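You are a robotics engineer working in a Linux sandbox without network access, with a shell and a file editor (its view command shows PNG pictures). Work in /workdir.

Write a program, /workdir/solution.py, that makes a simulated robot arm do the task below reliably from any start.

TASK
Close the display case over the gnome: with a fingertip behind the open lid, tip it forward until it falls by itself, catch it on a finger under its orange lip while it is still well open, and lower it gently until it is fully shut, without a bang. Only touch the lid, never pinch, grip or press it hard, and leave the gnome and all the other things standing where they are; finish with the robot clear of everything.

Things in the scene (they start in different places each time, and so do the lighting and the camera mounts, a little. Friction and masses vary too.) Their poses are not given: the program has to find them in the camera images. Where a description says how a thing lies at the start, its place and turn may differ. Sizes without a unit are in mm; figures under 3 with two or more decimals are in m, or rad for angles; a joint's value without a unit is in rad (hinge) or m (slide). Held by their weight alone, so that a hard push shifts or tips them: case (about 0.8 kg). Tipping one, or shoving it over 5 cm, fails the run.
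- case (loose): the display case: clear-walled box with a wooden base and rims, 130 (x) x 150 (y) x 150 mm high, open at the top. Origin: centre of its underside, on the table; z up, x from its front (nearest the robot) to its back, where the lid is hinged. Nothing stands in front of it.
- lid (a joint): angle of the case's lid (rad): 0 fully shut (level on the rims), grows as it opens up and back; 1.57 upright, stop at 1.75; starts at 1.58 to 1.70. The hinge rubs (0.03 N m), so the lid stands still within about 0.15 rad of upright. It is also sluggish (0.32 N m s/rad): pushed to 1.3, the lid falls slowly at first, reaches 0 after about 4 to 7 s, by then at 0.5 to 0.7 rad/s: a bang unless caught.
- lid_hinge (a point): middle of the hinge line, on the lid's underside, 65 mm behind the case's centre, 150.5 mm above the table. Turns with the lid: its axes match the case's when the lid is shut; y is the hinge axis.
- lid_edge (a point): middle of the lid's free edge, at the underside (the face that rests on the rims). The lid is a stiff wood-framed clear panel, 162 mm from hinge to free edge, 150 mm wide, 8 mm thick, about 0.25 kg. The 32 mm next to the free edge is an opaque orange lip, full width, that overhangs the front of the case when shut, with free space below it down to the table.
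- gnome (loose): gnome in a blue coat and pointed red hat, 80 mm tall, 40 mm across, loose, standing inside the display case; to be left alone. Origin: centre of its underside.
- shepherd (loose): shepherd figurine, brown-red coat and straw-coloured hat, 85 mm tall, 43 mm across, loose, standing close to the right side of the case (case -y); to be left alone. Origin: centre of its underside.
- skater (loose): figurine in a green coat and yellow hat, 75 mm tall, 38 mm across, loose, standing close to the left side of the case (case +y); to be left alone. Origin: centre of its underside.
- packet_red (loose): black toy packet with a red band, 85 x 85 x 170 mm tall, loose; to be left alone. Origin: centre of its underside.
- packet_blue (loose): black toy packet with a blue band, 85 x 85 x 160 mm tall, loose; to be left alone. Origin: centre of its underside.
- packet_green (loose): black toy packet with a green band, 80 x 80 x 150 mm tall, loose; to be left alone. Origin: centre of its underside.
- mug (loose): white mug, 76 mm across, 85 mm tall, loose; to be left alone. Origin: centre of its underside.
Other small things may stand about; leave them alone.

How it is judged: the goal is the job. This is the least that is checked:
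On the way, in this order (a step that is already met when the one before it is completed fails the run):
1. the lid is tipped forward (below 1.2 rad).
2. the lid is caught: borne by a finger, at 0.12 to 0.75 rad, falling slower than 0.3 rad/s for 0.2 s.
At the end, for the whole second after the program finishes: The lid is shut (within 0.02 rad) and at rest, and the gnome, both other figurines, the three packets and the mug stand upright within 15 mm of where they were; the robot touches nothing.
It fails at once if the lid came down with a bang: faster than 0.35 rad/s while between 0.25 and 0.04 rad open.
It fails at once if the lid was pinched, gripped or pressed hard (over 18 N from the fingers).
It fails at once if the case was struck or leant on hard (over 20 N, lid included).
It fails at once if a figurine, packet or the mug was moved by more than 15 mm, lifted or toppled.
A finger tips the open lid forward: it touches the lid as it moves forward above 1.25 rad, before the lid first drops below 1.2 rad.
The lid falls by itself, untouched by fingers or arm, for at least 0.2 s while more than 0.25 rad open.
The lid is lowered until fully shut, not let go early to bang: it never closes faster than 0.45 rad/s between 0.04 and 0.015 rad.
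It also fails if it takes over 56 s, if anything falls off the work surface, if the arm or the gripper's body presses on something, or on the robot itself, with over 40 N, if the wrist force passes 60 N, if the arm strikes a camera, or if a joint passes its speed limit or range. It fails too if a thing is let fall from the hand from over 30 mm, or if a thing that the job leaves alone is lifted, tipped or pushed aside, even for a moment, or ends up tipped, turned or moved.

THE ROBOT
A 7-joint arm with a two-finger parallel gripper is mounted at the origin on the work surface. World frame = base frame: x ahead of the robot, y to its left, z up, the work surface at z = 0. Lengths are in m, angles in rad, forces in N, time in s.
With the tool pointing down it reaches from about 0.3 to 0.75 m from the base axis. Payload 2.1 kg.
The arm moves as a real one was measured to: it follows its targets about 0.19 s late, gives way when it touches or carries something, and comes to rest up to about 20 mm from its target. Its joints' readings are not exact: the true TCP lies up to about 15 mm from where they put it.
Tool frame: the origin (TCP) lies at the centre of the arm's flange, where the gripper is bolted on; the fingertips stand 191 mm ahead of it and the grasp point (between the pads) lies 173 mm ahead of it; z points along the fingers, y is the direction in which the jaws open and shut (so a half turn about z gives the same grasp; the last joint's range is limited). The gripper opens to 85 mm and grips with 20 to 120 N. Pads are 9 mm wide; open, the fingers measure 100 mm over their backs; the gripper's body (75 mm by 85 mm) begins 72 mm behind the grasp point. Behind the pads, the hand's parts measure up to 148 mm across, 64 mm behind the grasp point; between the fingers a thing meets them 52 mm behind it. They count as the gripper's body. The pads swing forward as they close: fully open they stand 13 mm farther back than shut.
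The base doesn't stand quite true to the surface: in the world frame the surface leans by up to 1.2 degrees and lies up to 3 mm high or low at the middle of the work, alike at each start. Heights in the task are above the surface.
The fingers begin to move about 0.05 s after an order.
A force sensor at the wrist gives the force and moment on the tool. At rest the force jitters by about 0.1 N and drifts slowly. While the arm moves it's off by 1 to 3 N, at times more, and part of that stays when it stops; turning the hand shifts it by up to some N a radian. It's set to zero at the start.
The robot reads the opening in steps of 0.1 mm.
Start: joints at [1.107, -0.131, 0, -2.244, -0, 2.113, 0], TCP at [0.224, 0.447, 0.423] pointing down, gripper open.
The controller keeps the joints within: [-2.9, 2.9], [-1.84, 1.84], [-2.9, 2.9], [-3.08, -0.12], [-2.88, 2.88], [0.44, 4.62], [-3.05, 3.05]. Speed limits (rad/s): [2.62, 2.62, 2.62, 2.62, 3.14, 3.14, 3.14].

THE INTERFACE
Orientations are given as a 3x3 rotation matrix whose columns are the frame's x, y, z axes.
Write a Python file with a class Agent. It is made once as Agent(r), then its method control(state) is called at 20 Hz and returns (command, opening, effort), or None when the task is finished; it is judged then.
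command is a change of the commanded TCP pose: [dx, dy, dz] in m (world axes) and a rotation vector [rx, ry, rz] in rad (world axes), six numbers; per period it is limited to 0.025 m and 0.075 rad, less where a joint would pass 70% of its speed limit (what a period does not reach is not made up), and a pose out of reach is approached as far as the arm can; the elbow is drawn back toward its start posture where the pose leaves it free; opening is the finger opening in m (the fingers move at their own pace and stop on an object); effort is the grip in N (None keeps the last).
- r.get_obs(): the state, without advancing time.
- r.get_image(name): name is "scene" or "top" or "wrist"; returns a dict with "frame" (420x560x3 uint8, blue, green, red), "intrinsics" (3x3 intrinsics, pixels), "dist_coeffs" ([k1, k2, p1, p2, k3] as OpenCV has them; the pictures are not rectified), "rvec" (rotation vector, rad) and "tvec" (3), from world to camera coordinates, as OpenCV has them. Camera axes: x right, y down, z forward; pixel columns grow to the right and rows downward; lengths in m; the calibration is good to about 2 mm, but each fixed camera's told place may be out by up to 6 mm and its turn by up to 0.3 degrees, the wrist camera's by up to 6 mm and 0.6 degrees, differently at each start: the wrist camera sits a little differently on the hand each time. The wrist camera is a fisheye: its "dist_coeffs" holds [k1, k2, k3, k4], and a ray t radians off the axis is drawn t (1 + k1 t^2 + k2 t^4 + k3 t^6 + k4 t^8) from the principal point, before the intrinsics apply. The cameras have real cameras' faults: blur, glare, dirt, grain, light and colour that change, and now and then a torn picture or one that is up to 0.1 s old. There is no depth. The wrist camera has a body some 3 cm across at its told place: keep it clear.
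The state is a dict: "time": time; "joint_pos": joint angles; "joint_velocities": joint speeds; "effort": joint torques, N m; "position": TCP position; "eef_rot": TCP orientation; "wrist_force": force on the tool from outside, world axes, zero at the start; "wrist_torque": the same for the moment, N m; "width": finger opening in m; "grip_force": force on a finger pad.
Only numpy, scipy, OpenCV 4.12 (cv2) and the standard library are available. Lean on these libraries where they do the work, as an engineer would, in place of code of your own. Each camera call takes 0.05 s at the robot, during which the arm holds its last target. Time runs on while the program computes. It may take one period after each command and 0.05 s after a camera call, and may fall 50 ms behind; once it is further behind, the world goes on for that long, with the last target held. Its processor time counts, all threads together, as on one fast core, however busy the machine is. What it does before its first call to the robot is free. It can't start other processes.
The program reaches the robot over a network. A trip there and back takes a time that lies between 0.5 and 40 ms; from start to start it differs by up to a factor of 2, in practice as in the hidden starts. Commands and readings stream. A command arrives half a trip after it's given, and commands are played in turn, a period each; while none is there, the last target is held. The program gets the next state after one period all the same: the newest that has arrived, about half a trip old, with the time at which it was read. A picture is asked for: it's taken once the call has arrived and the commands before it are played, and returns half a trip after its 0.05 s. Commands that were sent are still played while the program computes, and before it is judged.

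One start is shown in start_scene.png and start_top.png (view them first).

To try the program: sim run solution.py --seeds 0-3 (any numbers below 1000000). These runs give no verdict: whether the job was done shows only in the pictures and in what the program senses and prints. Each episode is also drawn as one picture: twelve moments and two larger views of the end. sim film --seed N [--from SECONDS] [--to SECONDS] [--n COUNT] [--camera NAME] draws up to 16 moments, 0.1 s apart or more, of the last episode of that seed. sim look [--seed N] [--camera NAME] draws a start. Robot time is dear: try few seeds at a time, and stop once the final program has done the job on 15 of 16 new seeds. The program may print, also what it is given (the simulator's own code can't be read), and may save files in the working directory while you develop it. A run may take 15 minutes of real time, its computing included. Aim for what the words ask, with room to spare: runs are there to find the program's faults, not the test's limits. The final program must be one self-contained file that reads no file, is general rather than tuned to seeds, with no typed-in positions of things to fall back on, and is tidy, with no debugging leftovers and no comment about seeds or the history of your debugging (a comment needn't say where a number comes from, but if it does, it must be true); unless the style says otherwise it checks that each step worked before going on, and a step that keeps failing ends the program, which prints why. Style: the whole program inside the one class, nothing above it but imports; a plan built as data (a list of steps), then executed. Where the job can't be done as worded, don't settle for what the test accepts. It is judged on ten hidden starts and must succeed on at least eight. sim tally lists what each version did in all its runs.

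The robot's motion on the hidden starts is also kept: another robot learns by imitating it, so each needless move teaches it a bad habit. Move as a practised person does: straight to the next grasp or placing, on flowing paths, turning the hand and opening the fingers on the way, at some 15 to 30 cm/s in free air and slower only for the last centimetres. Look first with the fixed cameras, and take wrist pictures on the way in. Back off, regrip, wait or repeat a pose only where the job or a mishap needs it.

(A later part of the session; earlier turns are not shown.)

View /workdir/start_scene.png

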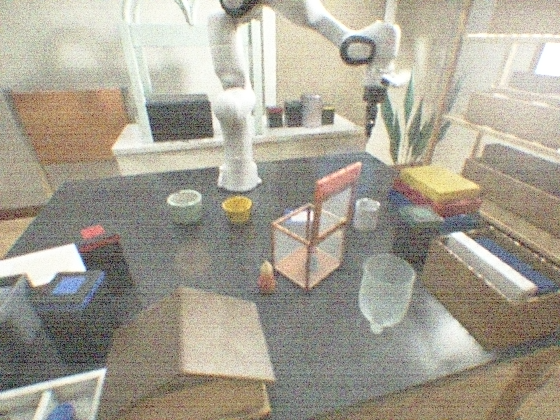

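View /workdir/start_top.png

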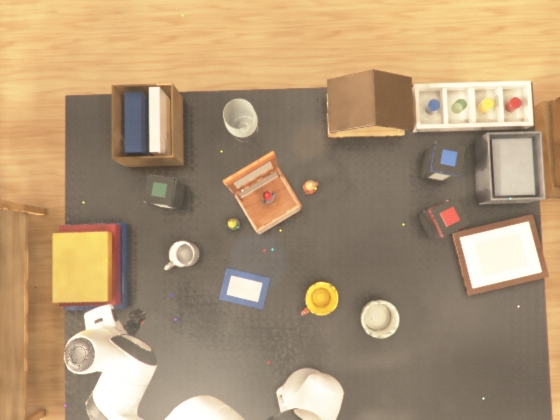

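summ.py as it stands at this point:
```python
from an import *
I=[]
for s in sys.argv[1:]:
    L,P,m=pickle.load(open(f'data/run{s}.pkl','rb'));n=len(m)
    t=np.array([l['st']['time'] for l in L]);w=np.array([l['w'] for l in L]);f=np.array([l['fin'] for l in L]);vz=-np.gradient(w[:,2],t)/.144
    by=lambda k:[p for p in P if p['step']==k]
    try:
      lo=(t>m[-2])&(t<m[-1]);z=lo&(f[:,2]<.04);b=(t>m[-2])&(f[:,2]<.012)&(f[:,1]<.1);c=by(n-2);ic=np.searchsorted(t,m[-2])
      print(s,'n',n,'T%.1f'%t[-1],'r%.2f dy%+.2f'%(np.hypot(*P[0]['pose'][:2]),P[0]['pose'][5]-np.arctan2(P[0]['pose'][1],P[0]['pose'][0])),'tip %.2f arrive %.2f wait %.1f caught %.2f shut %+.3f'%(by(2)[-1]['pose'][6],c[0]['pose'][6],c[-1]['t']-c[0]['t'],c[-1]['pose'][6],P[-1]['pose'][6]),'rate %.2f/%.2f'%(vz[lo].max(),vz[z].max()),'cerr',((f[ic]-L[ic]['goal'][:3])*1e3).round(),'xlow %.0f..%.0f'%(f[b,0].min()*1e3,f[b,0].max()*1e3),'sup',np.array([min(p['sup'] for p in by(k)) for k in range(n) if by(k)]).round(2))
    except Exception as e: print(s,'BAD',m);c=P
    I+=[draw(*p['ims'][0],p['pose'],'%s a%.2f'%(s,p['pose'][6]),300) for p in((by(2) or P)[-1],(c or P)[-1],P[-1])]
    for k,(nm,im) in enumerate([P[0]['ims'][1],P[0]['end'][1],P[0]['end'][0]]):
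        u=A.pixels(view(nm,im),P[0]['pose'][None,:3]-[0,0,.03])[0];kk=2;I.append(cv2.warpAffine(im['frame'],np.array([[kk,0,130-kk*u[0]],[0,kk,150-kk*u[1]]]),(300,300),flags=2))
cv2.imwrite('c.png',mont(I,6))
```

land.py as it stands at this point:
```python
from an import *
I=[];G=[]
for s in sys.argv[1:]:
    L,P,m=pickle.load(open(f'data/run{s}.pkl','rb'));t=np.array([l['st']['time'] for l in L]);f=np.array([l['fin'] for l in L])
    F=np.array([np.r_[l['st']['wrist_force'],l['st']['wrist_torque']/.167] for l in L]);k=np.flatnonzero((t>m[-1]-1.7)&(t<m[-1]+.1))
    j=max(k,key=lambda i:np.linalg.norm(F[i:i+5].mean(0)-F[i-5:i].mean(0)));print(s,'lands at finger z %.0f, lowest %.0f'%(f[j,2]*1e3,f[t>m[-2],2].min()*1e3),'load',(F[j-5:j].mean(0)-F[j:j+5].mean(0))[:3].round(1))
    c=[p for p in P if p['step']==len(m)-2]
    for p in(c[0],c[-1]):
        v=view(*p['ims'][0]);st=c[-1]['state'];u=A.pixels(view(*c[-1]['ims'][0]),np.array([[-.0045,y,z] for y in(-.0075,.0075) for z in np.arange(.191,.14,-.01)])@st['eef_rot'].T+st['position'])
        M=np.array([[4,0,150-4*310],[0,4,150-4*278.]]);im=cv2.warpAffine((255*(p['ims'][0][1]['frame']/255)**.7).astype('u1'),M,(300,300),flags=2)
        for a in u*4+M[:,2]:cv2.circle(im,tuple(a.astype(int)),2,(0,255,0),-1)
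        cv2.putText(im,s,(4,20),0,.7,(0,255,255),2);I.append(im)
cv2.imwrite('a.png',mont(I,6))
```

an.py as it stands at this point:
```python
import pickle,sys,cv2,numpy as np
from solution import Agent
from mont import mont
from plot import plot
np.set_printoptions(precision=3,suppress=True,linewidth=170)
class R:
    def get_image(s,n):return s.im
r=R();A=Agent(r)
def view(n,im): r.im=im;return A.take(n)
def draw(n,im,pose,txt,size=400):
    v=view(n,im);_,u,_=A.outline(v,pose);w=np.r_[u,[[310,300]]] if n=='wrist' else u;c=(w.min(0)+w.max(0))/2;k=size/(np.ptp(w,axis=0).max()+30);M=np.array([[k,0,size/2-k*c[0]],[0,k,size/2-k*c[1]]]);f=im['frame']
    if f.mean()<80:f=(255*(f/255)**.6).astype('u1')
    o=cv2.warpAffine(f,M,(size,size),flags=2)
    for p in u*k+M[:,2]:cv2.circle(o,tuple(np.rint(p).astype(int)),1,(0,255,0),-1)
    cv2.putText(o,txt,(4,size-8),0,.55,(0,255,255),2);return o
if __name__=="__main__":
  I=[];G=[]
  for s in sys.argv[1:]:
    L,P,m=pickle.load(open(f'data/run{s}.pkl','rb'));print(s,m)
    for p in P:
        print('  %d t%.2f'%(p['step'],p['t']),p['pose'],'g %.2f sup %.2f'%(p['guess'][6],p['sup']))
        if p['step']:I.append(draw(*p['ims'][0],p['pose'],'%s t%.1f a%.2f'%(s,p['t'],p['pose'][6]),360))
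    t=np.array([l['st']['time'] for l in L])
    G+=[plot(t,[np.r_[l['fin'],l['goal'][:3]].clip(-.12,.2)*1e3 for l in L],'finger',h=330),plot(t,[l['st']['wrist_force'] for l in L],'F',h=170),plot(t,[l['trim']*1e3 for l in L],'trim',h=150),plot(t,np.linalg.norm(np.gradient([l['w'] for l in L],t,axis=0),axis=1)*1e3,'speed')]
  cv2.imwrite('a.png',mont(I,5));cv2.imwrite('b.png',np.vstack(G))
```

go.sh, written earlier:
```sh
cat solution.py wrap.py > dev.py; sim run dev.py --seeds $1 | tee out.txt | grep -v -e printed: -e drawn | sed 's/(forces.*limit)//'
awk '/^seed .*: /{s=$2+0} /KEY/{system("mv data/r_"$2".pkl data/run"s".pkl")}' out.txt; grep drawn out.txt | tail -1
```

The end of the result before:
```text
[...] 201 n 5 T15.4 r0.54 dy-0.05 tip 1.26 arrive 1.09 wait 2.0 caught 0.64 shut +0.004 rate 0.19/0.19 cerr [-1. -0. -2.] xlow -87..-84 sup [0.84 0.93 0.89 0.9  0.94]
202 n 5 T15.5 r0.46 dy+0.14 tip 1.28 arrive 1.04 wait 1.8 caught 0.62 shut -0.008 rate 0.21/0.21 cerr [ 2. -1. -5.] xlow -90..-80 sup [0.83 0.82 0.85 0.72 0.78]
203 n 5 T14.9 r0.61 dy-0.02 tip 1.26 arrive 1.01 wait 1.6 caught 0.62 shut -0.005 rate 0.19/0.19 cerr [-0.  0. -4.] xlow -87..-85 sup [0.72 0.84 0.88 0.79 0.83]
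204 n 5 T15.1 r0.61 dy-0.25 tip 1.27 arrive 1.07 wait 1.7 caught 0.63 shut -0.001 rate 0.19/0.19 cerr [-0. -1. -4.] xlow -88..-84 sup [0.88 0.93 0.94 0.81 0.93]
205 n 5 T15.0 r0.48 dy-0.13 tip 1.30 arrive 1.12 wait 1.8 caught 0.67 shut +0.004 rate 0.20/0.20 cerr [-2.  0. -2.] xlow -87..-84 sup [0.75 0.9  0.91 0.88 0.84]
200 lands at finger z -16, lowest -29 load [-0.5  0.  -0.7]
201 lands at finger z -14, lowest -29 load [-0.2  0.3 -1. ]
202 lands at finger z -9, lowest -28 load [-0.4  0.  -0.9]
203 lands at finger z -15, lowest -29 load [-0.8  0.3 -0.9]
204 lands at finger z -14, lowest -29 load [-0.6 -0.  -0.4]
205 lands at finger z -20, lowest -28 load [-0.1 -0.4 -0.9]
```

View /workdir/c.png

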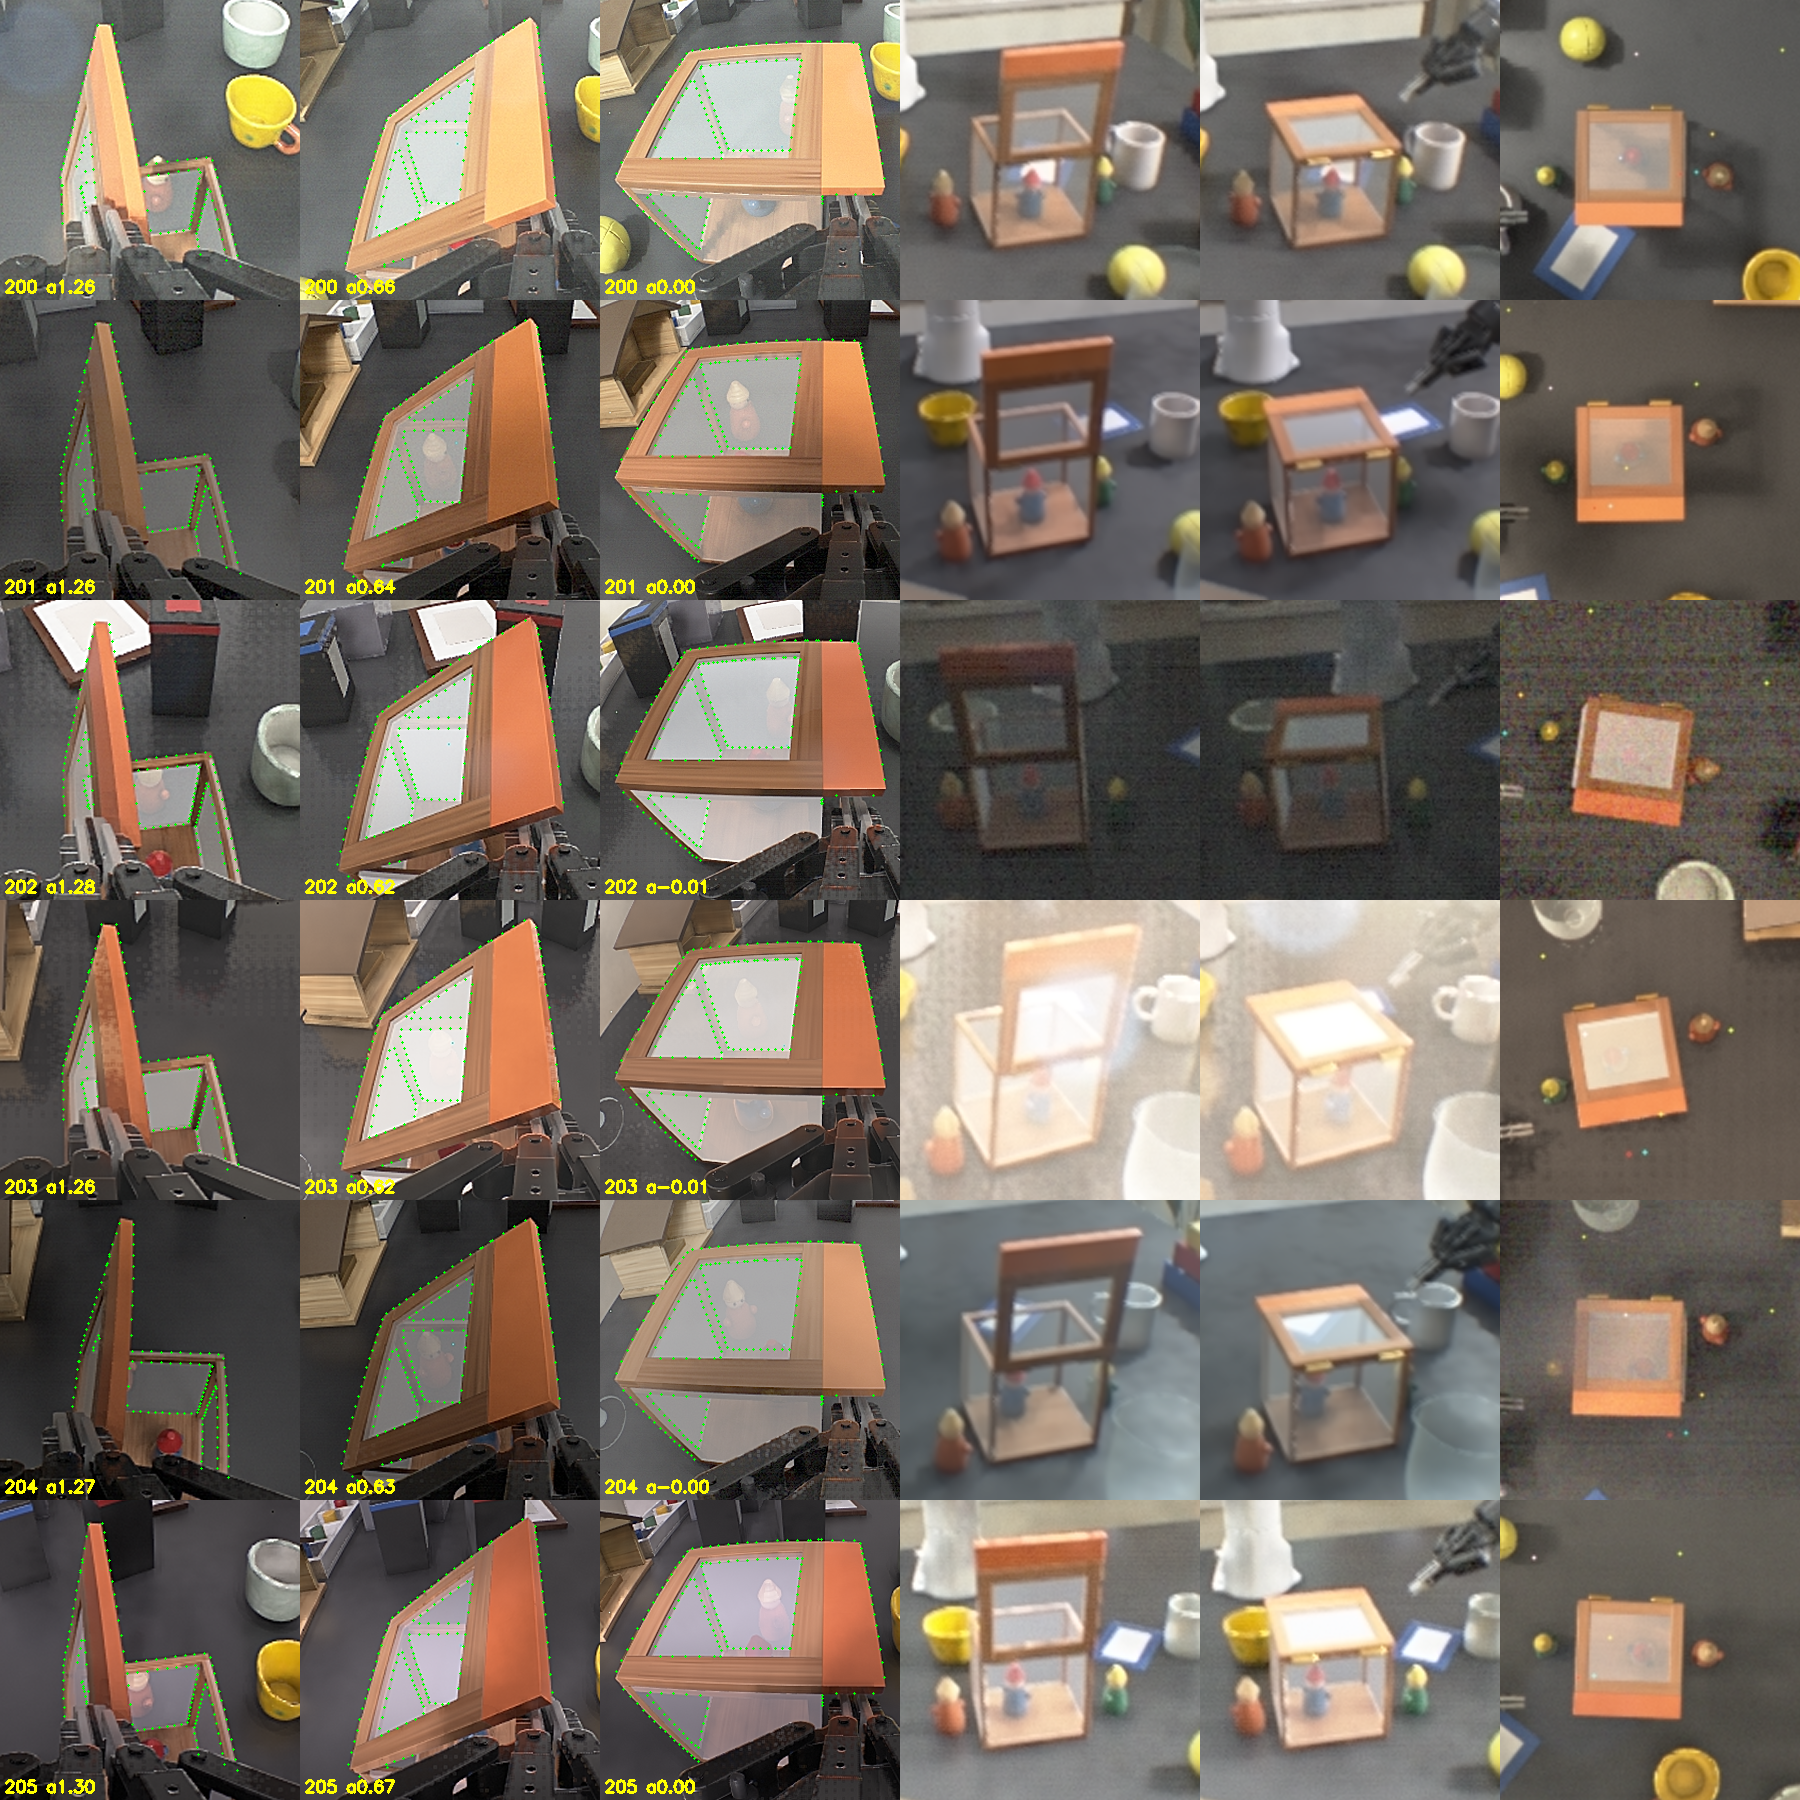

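```bash
cd /workdir; bash go.sh 206-211; python3 summ.py {206..211}; python3 land.py {206..211}; sim run solution.py --seeds 212-215; md5sum solution.py; python3 - <<'E'
from an import *
import glob
I=[]
for s in range(200,212):
    L,P,m=pickle.load(open(f'data/run{s}.pkl','rb'));g=[cv2.GaussianBlur(cv2.cvtColor(x[1]['frame'],6),(0,0),.7).astype(float) for x in(P[0]['ims'][0],P[0]['end'][0])];g=[x*110/x[:200].mean() for x in g]
    I.append(np.dstack([g[1],g[1],g[0]]).clip(0,255).astype('u1')[70:370]);print(s,'yaw change (wrist) %.3f'%(P[-1]['pose'][5]-P[1]['pose'][5]))
cv2.imwrite('a.png',mont(I,3))
cv2.imwrite('b.png',mont([cv2.resize(cv2.imread(glob.glob(f'pics/film_*_{s}.png')[0]),None,fx=.8,fy=.8,interpolation=3) for s in range(212,216)],2))
E
```

View /workdir/c.png

View /workdir/a.png

View /workdir/b.png

```text
seed 206: ran (16.57 s)
  peaks : {'wrist_N': 2.05, 'joint_speed': 0.26}
    END [ 0.006 -0.002  0.    -0.     0.     0.001  0.005] 0.85
    KEY 34.1624 [0.0, 3.84, 6.08, 8.91, 13.74]
seed 207: ran (16.57 s)
  peaks : {'wrist_N': 1.88, 'joint_speed': 0.29}
    END [ 0.004 -0.001  0.    -0.     0.    -0.002  0.035] 0.81
    KEY 3.7660 [0.0, 2.83, 5.26, 8.95, 13.78]
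seed 208: ran (16.65 s)
  peaks : {'wrist_N': 2.05, 'joint_speed': 0.26}
    END [-0.002  0.001  0.    -0.     0.    -0.008  0.009] 0.75
    KEY 26.2776 [0.0, 3.84, 5.97, 8.99, 13.83]
seed 209: ran (16.44 s)
  peaks : {'wrist_N': 2.08, 'joint_speed': 0.33}
    END [-0.002  0.001  0.    -0.    -0.    -0.006  0.011] 0.86
    KEY 37.5021 [0.0, 3.16, 5.25, 8.74, 13.59]
seed 210: ran (16.84 s)
  peaks : {'wrist_N': 2.02, 'joint_speed': 0.25}
    END [ 0.001  0.001  0.    -0.    -0.     0.002  0.025] 0.83
    KEY 0.4616 [0.0, 3.73, 6.21, 9.2, 14.03]
seed 211: ran (16.89 s)
  peaks : {'wrist_N': 1.98, 'joint_speed': 0.24}
    END [ 0.    -0.     0.    -0.     0.    -0.002  0.048] 0.8
    KEY 0.8324 [0.0, 3.66, 5.9, 9.2, 14.04]
6 run
seed 211 drawn, picture: /workdir/pics/film_44_211.png
206 n 5 T15.1 r0.59 dy+0.06 tip 1.25 arrive 0.99 wait 1.3 caught 0.64 shut -0.004 rate 0.19/0.19 cerr [-3.  1. -4.] xlow -87..-82 sup [0.86 0.9  0.91 0.73 0.89]
207 n 5 T15.1 r0.49 dy-0.00 tip 1.30 arrive 1.14 wait 2.2 caught 0.68 shut +0.010 rate 0.20/0.20 cerr [ 0. -0. -3.] xlow -88..-82 sup [0.81 0.82 0.95 0.82 0.89]
208 n 5 T15.2 r0.62 dy+0.08 tip 1.27 arrive 1.01 wait 1.5 caught 0.62 shut -0.009 rate 0.19/0.19 cerr [-2.  1. -4.] xlow -87..-81 sup [0.81 0.88 0.87 0.77 0.73]
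209 n 5 T14.9 r0.63 dy+0.17 tip 1.28 arrive 1.10 wait 2.0 caught 0.63 shut +0.006 rate 0.19/0.19 cerr [-1.  0. -3.] xlow -87..-82 sup [0.92 0.91 0.84 0.68 0.89]
210 n 5 T15.4 r0.59 dy+0.10 tip 1.25 arrive 0.99 wait 1.5 caught 0.58 shut +0.008 rate 0.19/0.19 cerr [-2.  1. -4.] xlow -88..-81 sup [0.84 0.93 0.9  0.88 0.95]
211 n 5 T15.4 r0.58 dy+0.27 tip 1.30 arrive 1.11 wait 1.8 caught 0.64 shut +0.005 rate 0.19/0.19 cerr [-2.  1. -4.] xlow -87..-81 sup [0.87 0.93 0.9  0.9  0.82]
206 lands at finger z -20, lowest -27 load [-0.8 -0.5 -0.7]
207 lands at finger z -18, lowest -28 load [ 0.3 -0.  -0.7]
208 lands at finger z -18, lowest -28 load [-0.5 -0.1 -0.8]
209 lands at finger z -14, lowest -27 load [-0.9 -0.1 -0.8]
210 lands at finger z -11, lowest -27 load [-0.2 -0.2 -0.3]
211 lands at finger z -17, lowest -27 load [-0.4 -0.3 -1.1]
seed 212: ran (18.03 s)
  peaks (forces smoothed over 0.04 s; joint_speed as a share of its limit): {'wrist_N': 1.95, 'joint_speed': 0.22}
seed 213: ran (15.81 s)
  peaks (forces smoothed over 0.04 s; joint_speed as a share of its limit): {'wrist_N': 1.91, 'joint_speed': 0.35}
seed 214: ran (17.36 s)
  peaks (forces smoothed over 0.04 s; joint_speed as a share of its limit): {'wrist_N': 1.96, 'joint_speed': 0.22}
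  printed:
    Stopped: could not lower the lid: the wrist camera does not make out the lid
seed 215: ran (16.79 s)
  peaks (forces smoothed over 0.04 s; joint_speed as a share of its limit): {'wrist_N': 2.03, 'joint_speed': 0.22}
seed 212 drawn, picture: /workdir/pics/film_48_212.png
seed 213 drawn, picture: /workdir/pics/film_48_213.png
seed 214 drawn, picture: /workdir/pics/film_48_214.png
seed 215 drawn, picture: /workdir/pics/film_48_215.png
4 run
37361bc460fb814baaebf8762d53820c  solution.py
200 yaw change (wrist) 0.010
201 yaw change (wrist) 0.011
202 yaw change (wrist) 0.002
203 yaw change (wrist) 0.005
204 yaw change (wrist) 0.009
205 yaw change (wrist) 0.008
206 yaw change (wrist) 0.013
207 yaw change (wrist) 0.013
208 yaw change (wrist) 0.003
209 yaw change (wrist) -0.005
210 yaw change (wrist) 0.011
211 yaw change (wrist) 0.010
```

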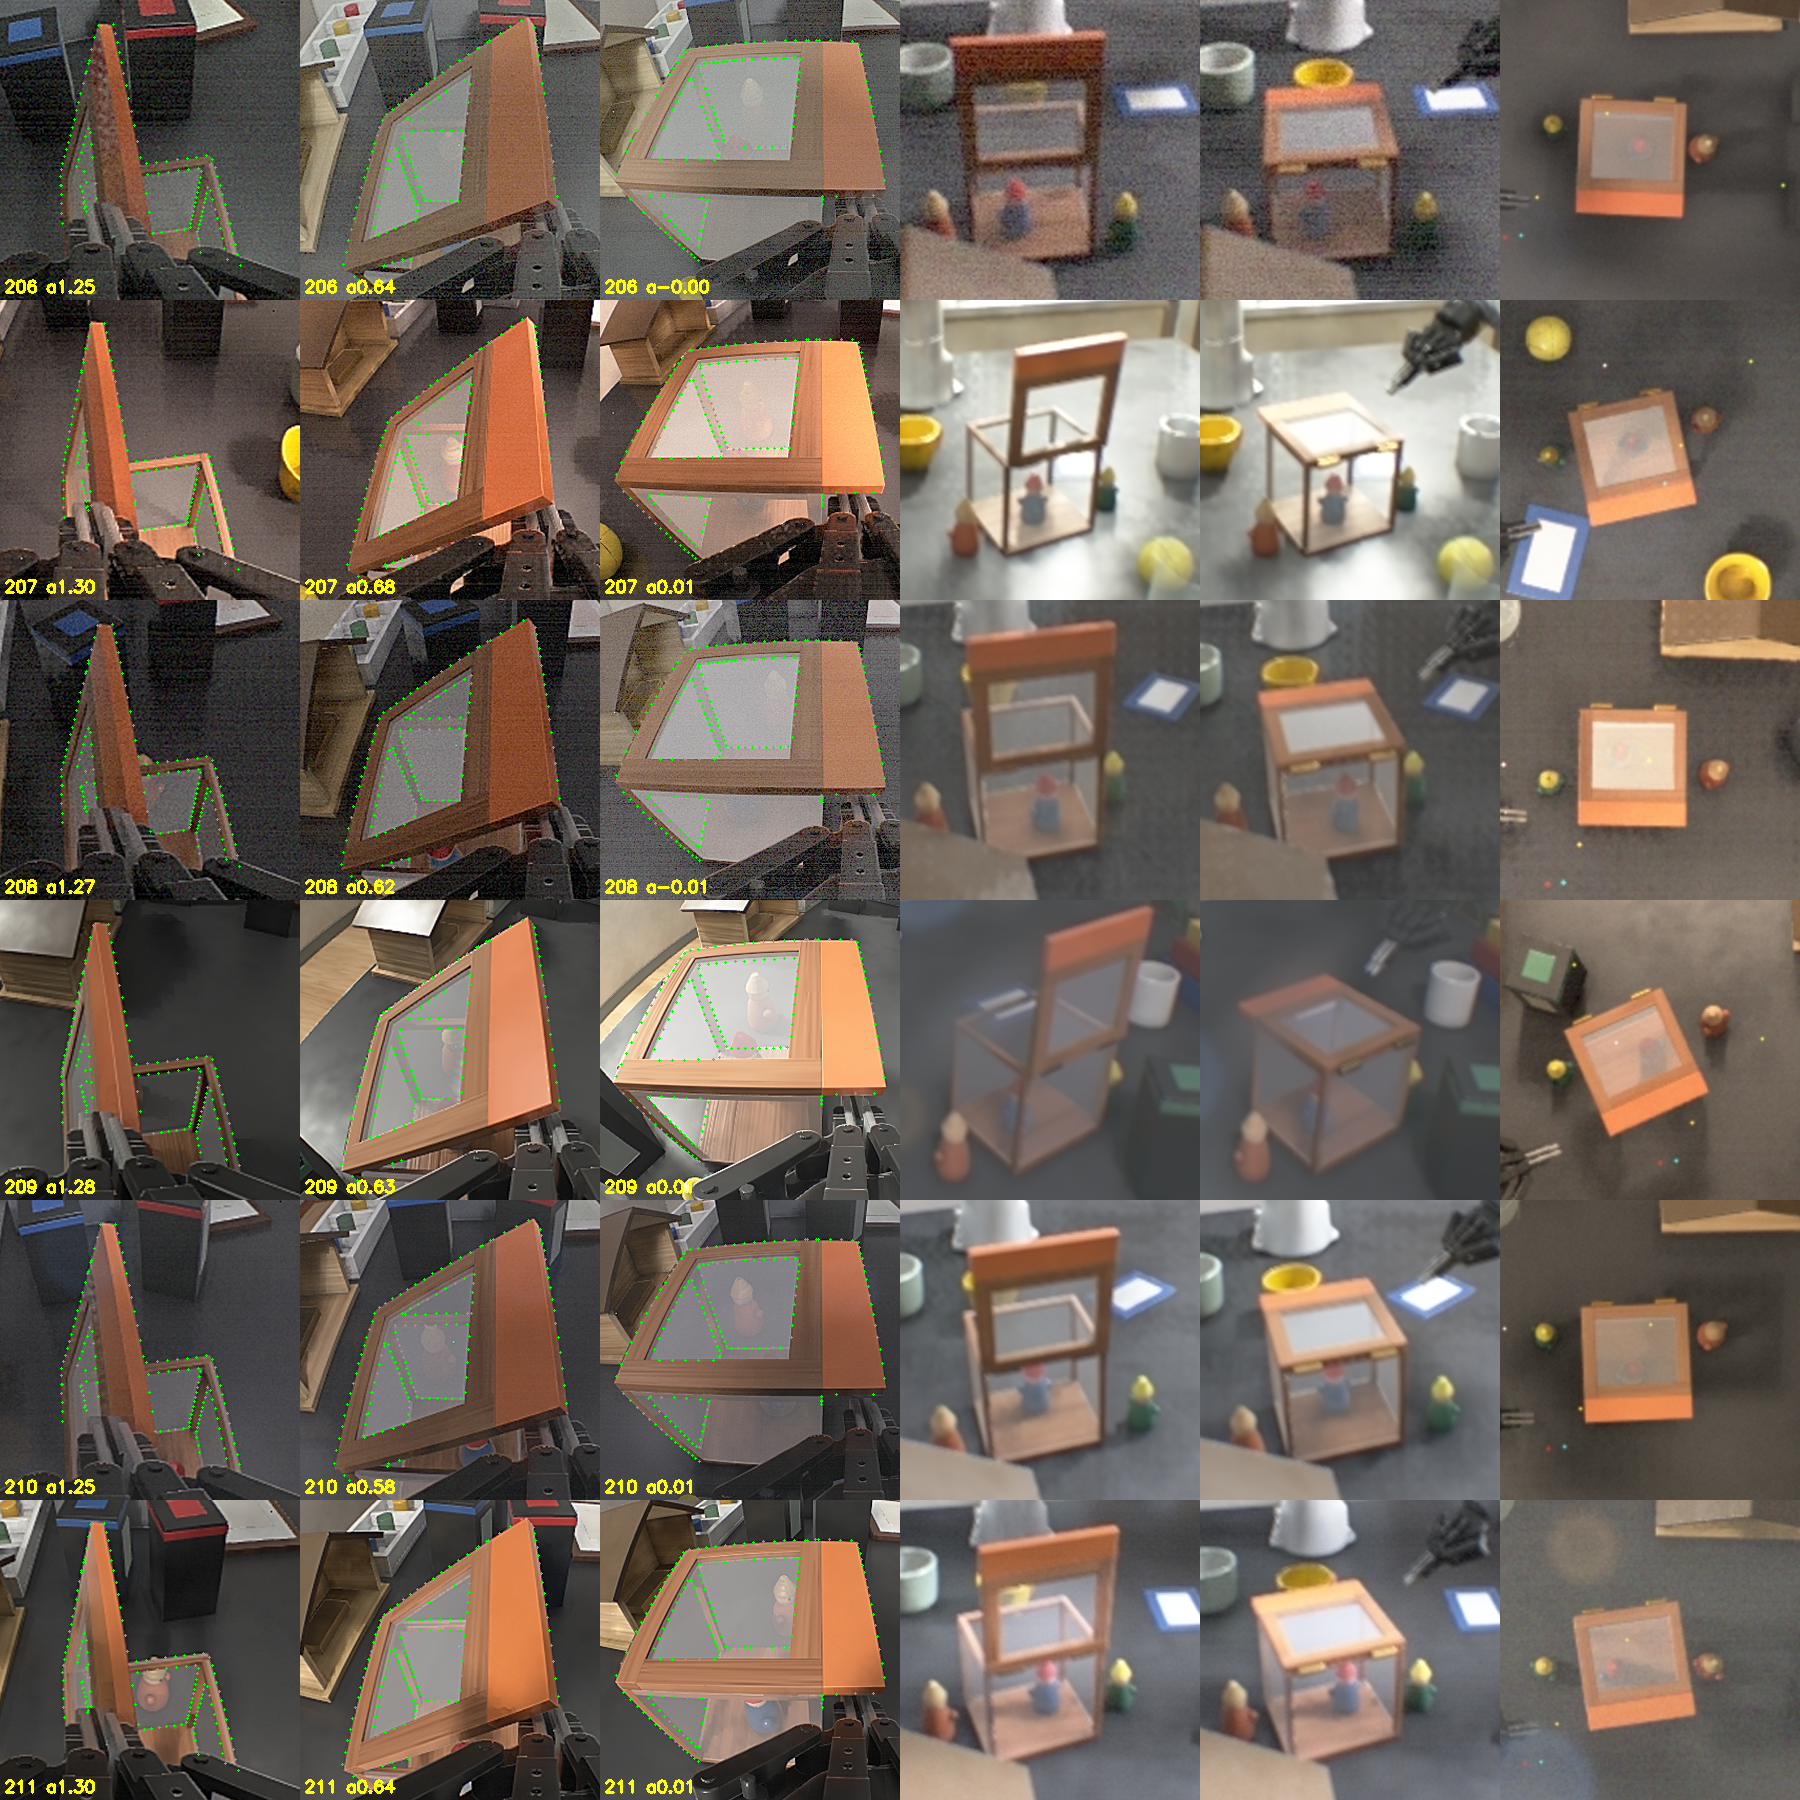

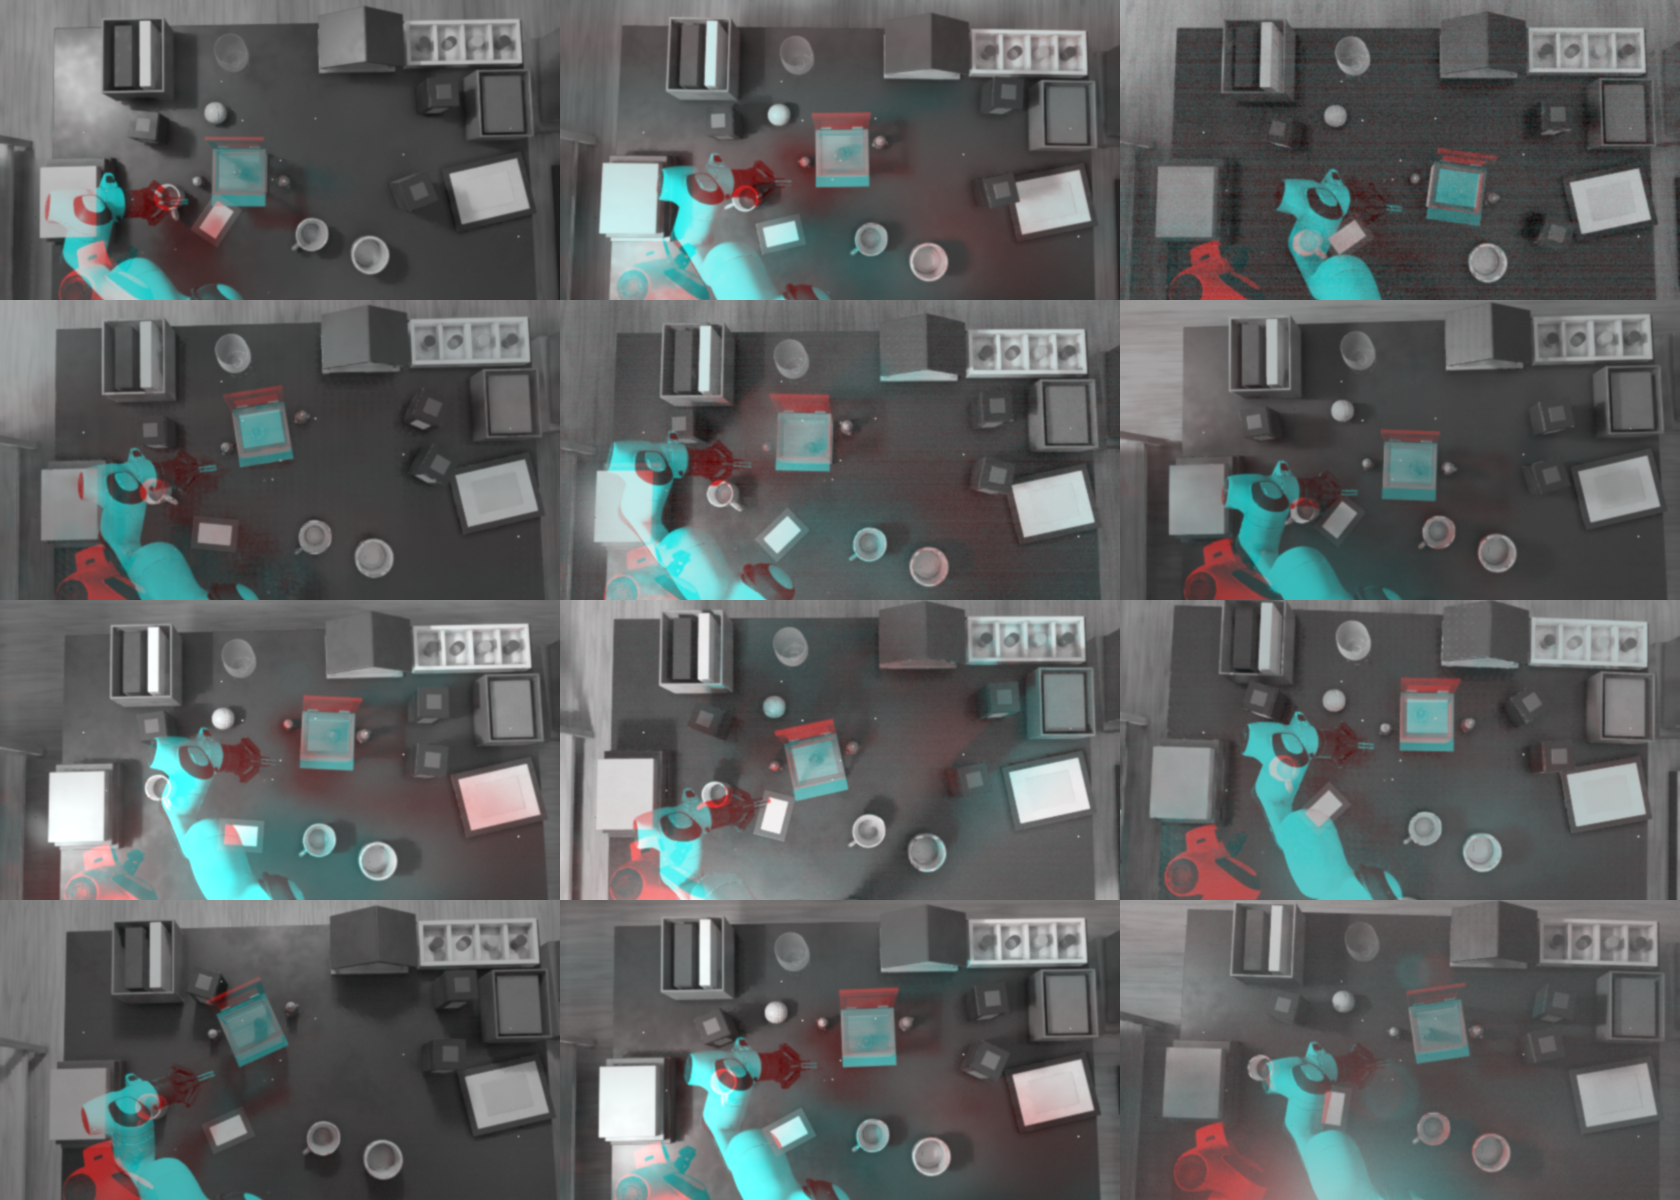

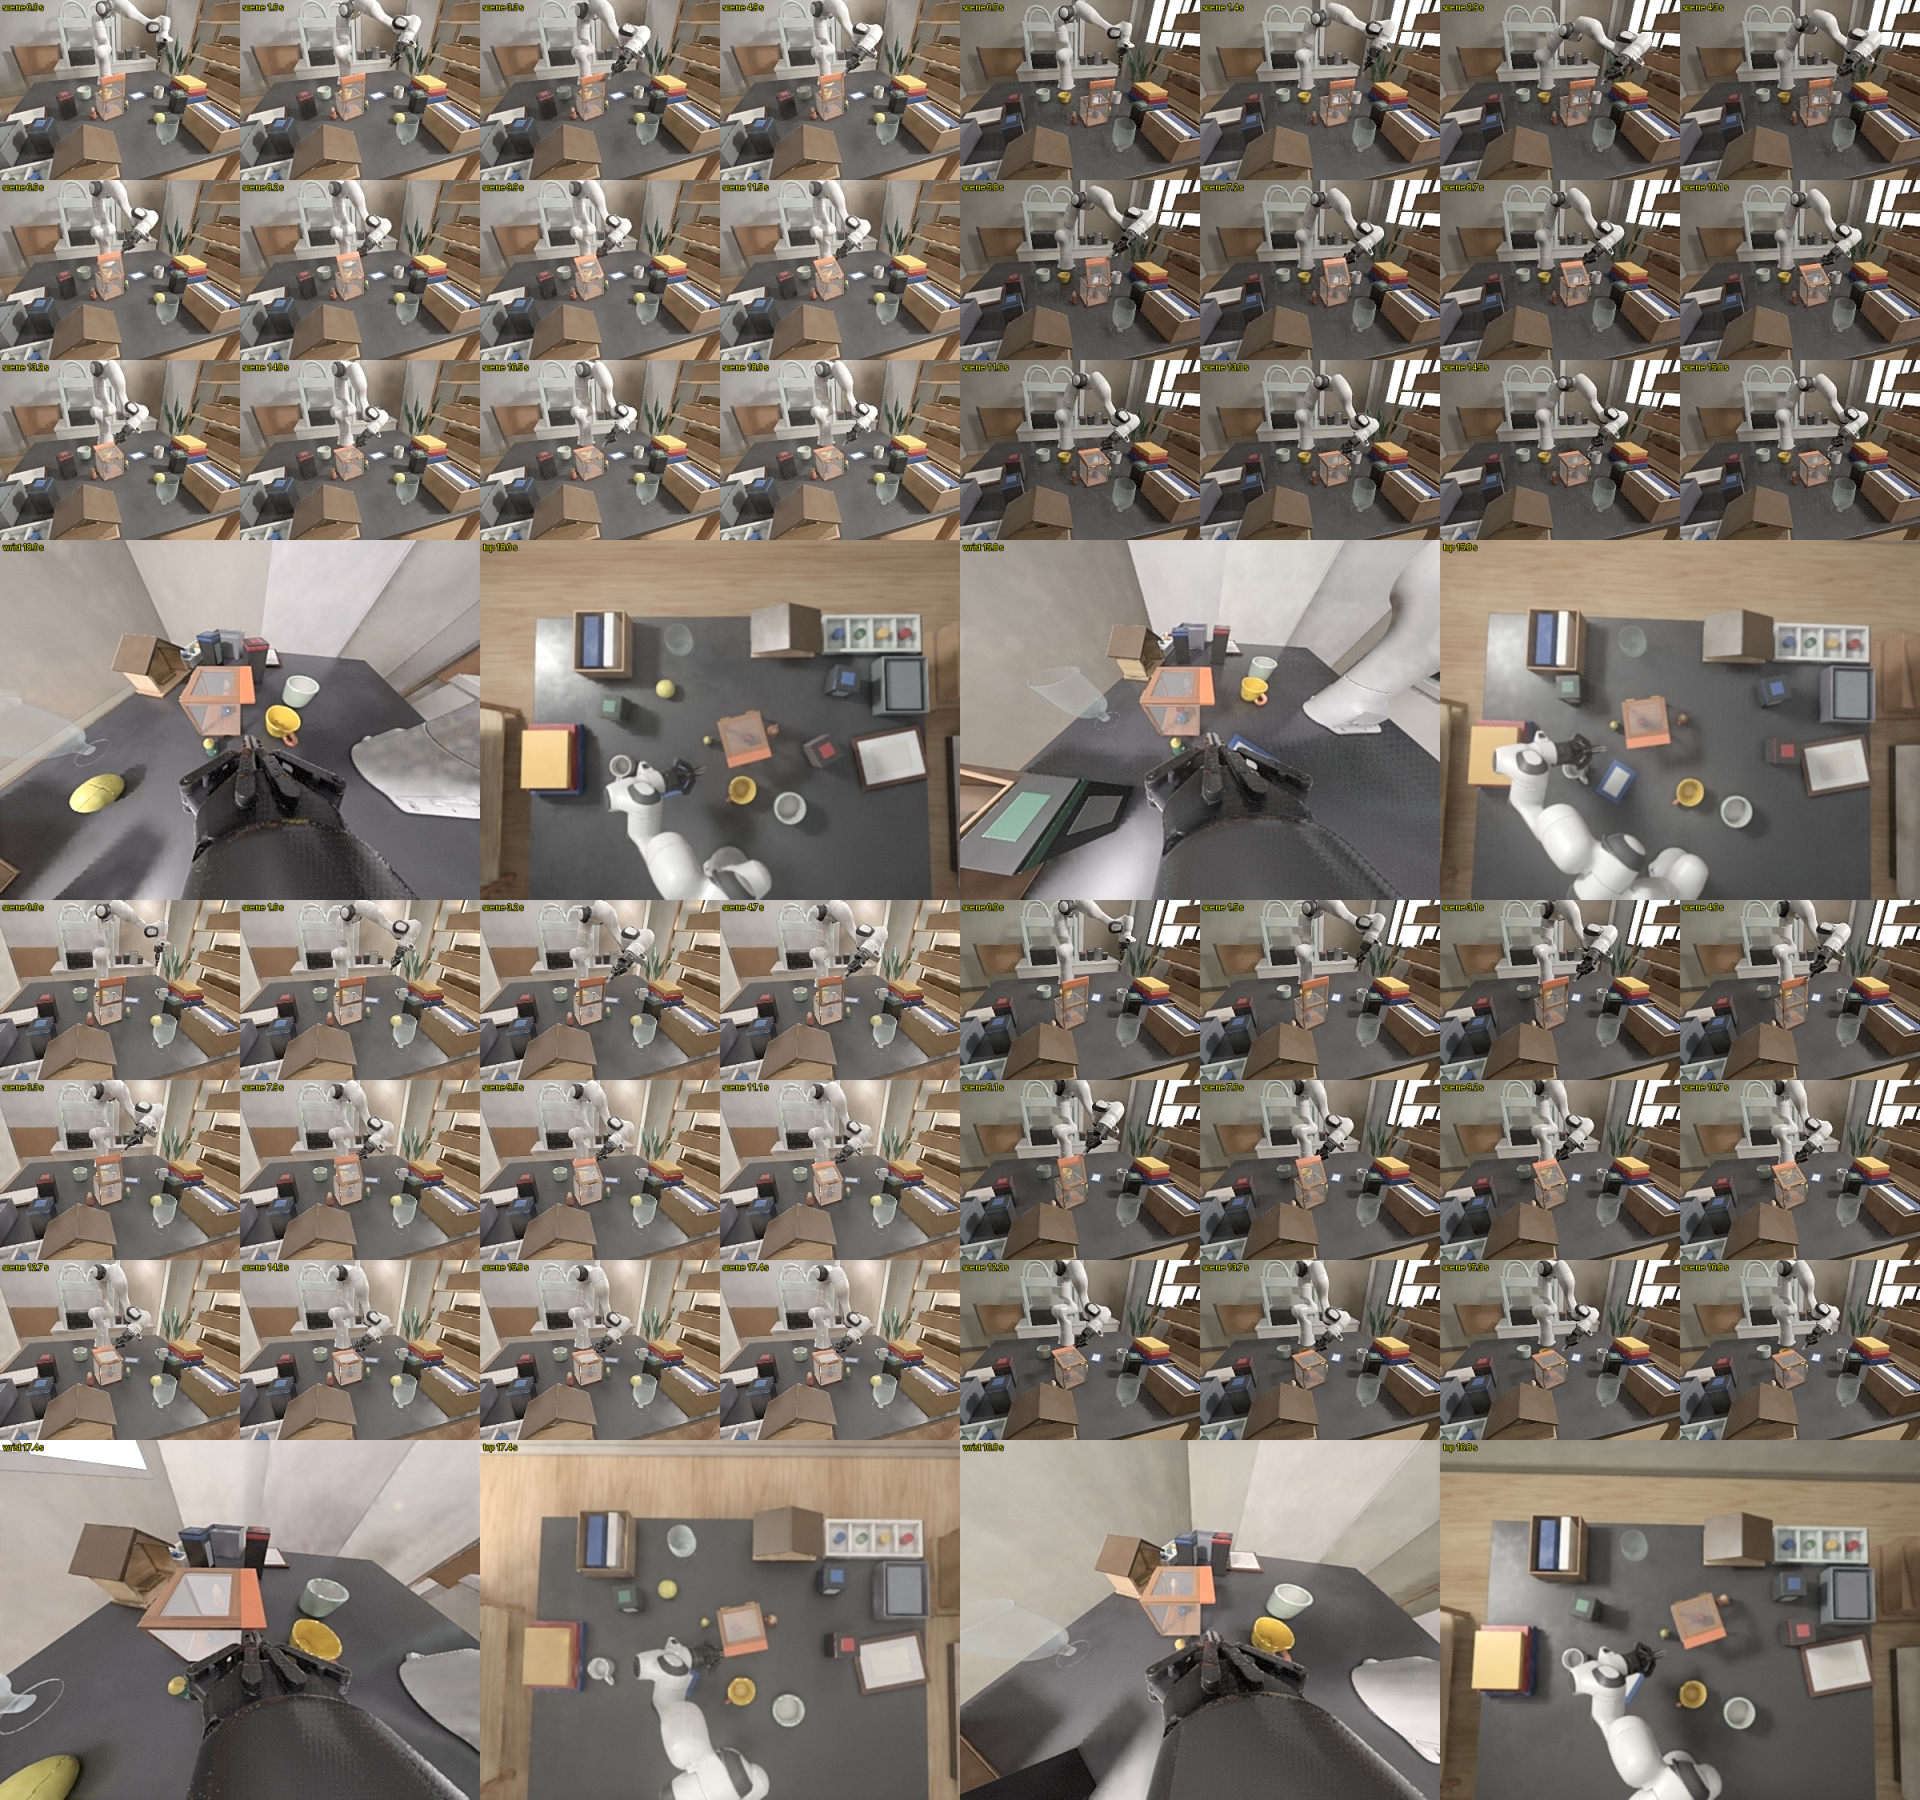

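```bash
cd /workdir; sim tally; md5sum solution.py; grep -nE "print|open\(|seed|pickle" solution.py; sed -n 1,150p solution.py
```

```text
version 1, grab.py: 12 runs, on seeds 0-11; peak wrist force 0 N, highest fall 0 mm, largest shift of a thing to be left alone 0 mm
version 2, dry.py: 3 runs, on seeds 0-2; peak wrist force 1 N, highest fall 0 mm, largest shift of a thing to be left alone 0 mm
version 3, dev.py: 2 runs, on seeds 0-1; peak wrist force 2 N, highest fall 0 mm, largest shift of a thing to be left alone 5 mm
version 4, dev.py: 5 runs, on seeds 0-4; peak wrist force 4 N, highest fall 0 mm, largest shift of a thing to be left alone 2 mm
version 5, dev.py: 4 runs, on seeds 2,4,6-7; peak wrist force 2 N, highest fall 0 mm, largest shift of a thing to be left alone 1 mm
version 6, dev.py: 6 runs, on seeds 100-105; peak wrist force 2 N, highest fall 0 mm, largest shift of a thing to be left alone 1 mm
version 7, dev.py: 12 runs, on seeds 200-211; peak wrist force 2 N, highest fall 0 mm, largest shift of a thing to be left alone 0 mm
version 8, solution.py as it stands: 4 runs, on seeds 212-215; peak wrist force 2 N, highest fall 0 mm, largest shift of a thing to be left alone 1 mm
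37361bc460fb814baaebf8762d53820c  solution.py
76:            print(f"Stopped: {reason}")
import itertools
from types import SimpleNamespace

import cv2
import numpy as np
from scipy.interpolate import CubicSpline
from scipy.spatial.transform import Rotation


class Agent:
    """Tips the display case's lid forward, catches it under its lip and lowers it shut.

    The hand works from the case's left with its fingers shut, like one slanting finger. From the
    side it can lie flat enough to carry the lip without folding the elbow to its limit, and the
    wrist camera sees the whole case.

    The case frame has the case's axes and its origin over the case's centre, at hinge height.
    A "pose" is [x, y, z, roll, pitch, yaw] of that frame, followed by the lid's angle.
    """

    # Robot
    PERIOD = 0.05
    LAG = 0.24                # from giving a target to reading the arm there
    TOUCH = np.array([0.0, 0.0, 0.167])   # the point between the pads that paths are written for
    DOWN = Rotation.from_matrix([[0, 1, 0], [1, 0, 0], [0, 0, -1]])
    SLANT = 0.91              # of the fingers from the vertical
    SHOULDER = np.array([0.0, 0.0, 0.333])
    WRIST = (0.107, 0.088)    # the wrist's centre: behind the flange, and off the tool's axis
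    REACH = 0.68              # shoulder to wrist, with the elbow still well bent
    TRAVEL_SPEED = 0.22       # mean, in free air
    FORCE_LIMIT = 10.0
    TRIES = 3

    # Case; wooden and orange parts as boxes (two opposite corners), the lid's from its hinge
    HINGE_HEIGHT = 0.1505
    HINGE = np.array([0.065, 0.0, 0.0])
    SIDE = 0.075
    CASE_BOXES = 1e-3 * np.array(
        [[(-65, -75, -150), (65, 75, -140)]]
        + [[(x, y, -150), (x + 7.5, y + 7.5, 0)] for x in (-65, 57.5) for y in (-75, 67.5)]
        + [[(x, -75, -6), (x + 8, 75, 0)] for x in (-65, 57)]
        + [[(-65, y, -6), (65, y + 8, 0)] for y in (-75, 67)])
    LID_BOXES = 1e-3 * np.array([
        [(-162, -75, 0), (-113, 75, 8)], [(-17, -75, 0), (0, 75, 8)],
        [(-130, -75, 0), (0, -58, 8)], [(-130, 58, 0), (0, 75, 8)]])

    # Lid angles
    TIP_ANGLE = 1.28
    FALLS_BELOW = 1.35
    CATCH_ANGLE = 0.59
    SHUT_BELOW = 0.02
    PUSH_RATE = 0.27          # rad/s

    MIN_SUPPORT = 0.5         # share of the model's outline that must be seen for a fit to count

    def __init__(self, r):
        cv2.setNumThreads(1)
        self.robot = r
        self.build_model()
        self.state = None
        self.pose = None      # newest estimate, as the arm's own readings place the case
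        self.frame = None     # case frame that the hand steers by; glides toward the estimate
        self.target = None    # commanded flange position and rotation
        self.goal = None      # touch point and hand angles being steered to, in the case frame
        self.trail = []       # recent (time, wanted touch point)
        self.trim = np.zeros(3)
        self.force = np.zeros(3)
        self.force_zero = np.zeros(3)
        self.commands = self.run()

    def control(self, state):
        self.state = state
        try:
            return next(self.commands, None)
        except RuntimeError as reason:
            print(f"Stopped: {reason}")
            return None

    # ------------------------------------------------------------------ plan

    def make_plan(self):
        """The steps of the job. A waypoint is (seconds to get there, touch point, hand angles).

        Each step follows its path, with a wrist picture at each of the times in "looks", and is
        then checked. While the check fails, its "retry" path is followed.
        """
        def behind(angle, gap=0.0):
            """Fingertip on the back of the lid's top left corner, or a gap away from it."""
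            return self.on_lid(angle, 0.157, 0.016 + gap)

        def under(angle):
            """Fingertip under the lip's left end: deepest for the catch, easing out on the way down."""
            return self.on_lid(angle, 0.144 - 0.004 * angle, 0.0) - (0.0075, 0.007 * angle, 0.0055)

        opened, tipped, caught = self.pose[6], self.TIP_ANGLE, self.CATCH_ANGLE
        ready = behind(opened, 0.03)
        pushing = self.pushing_angles(ready)
        carrying = np.array([-self.SLANT, 0.0, 0.0])
        aside = np.array([0.0, 0.038, 0.028])
        below = under(-0.14)
        beside = ready + (-0.025, 0.075, 0.005)
        travel = round(np.linalg.norm(beside - self.goal[:3]) / self.TRAVEL_SPEED, 1)

        def push(angle):
            """An even, slow push: the sluggish hinge would hand a quick one on to the case."""
            angles = np.linspace(opened + 0.04, angle + 0.04, 4)
            seconds = (angles[0] - angles[1]) / self.PUSH_RATE
            return ([(0.5, behind(angles[0]), pushing)]
                    + [(seconds, behind(a), pushing) for a in angles[1:]]
                    + [(0.25, behind(angle), pushing)])

        return [
            dict(name="reach behind the lid",
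                 path=[(travel, beside, self.pushing_angles(beside)), (0.8, ready, pushing)],
                 looks=[travel],
                 check=self.is_behind_lid,
                 retry=[(0.3, ready, pushing)]),
            dict(name="tip the lid forward",
                 path=push(tipped),
                 check=self.is_tipped,
                 retry=[(0.5, behind(tipped) + aside, pushing), (0.8, ready + aside, pushing),
                        (0.6, ready, pushing)] + push(tipped - 0.08)),
            dict(name="catch the lid",
                 path=[(0.45, behind(tipped - 0.06) + aside, 0.7 * pushing + 0.3 * carrying),
                       (0.35, under(0.90) + 0.7 * aside, 0.3 * pushing + 0.7 * carrying),
                       (0.55, under(caught), carrying)],
                 check=self.is_caught,
                 retry=[(0.1, under(caught), carrying)]),
            dict(name="lower the lid",
                 path=[(0.5, under(caught - 0.07), carrying), (1.2, under(0.30), carrying),
                       (1.2, under(0.10), carrying), (1.3, under(-0.09), carrying),
                       (0.5, below, carrying)],
                 check=self.is_shut,
                 retry=[(0.6, under(-0.19), carrying)]),
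            dict(name="draw the hand back",
                 path=[(0.5, below + (0.0, 0.045, 0.005), carrying),
                       (0.5, below + (0.0, 0.090, 0.040), carrying)],
                 check=self.is_clear,
                 retry=[(0.3, below + (0.0, 0.090, 0.040), carrying)]),
        ]

    def on_lid(self, angle, radius, height):
        """A point level with the lid's left edge, by radius and height over the lid's underside."""
        return self.HINGE + Rotation.from_euler("y", angle).apply([-radius, self.SIDE, height])

    def pushing_angles(self, point):
        """Hand angles at a point by the open lid: the wrist swings inward as far as reach demands."""
        back, off_axis = self.WRIST
        for swing in np.arange(0.0, 0.6, 0.02):
            angles = np.array([-self.SLANT + 0.5 * swing, -0.2 - 0.3 * swing, swing])
```

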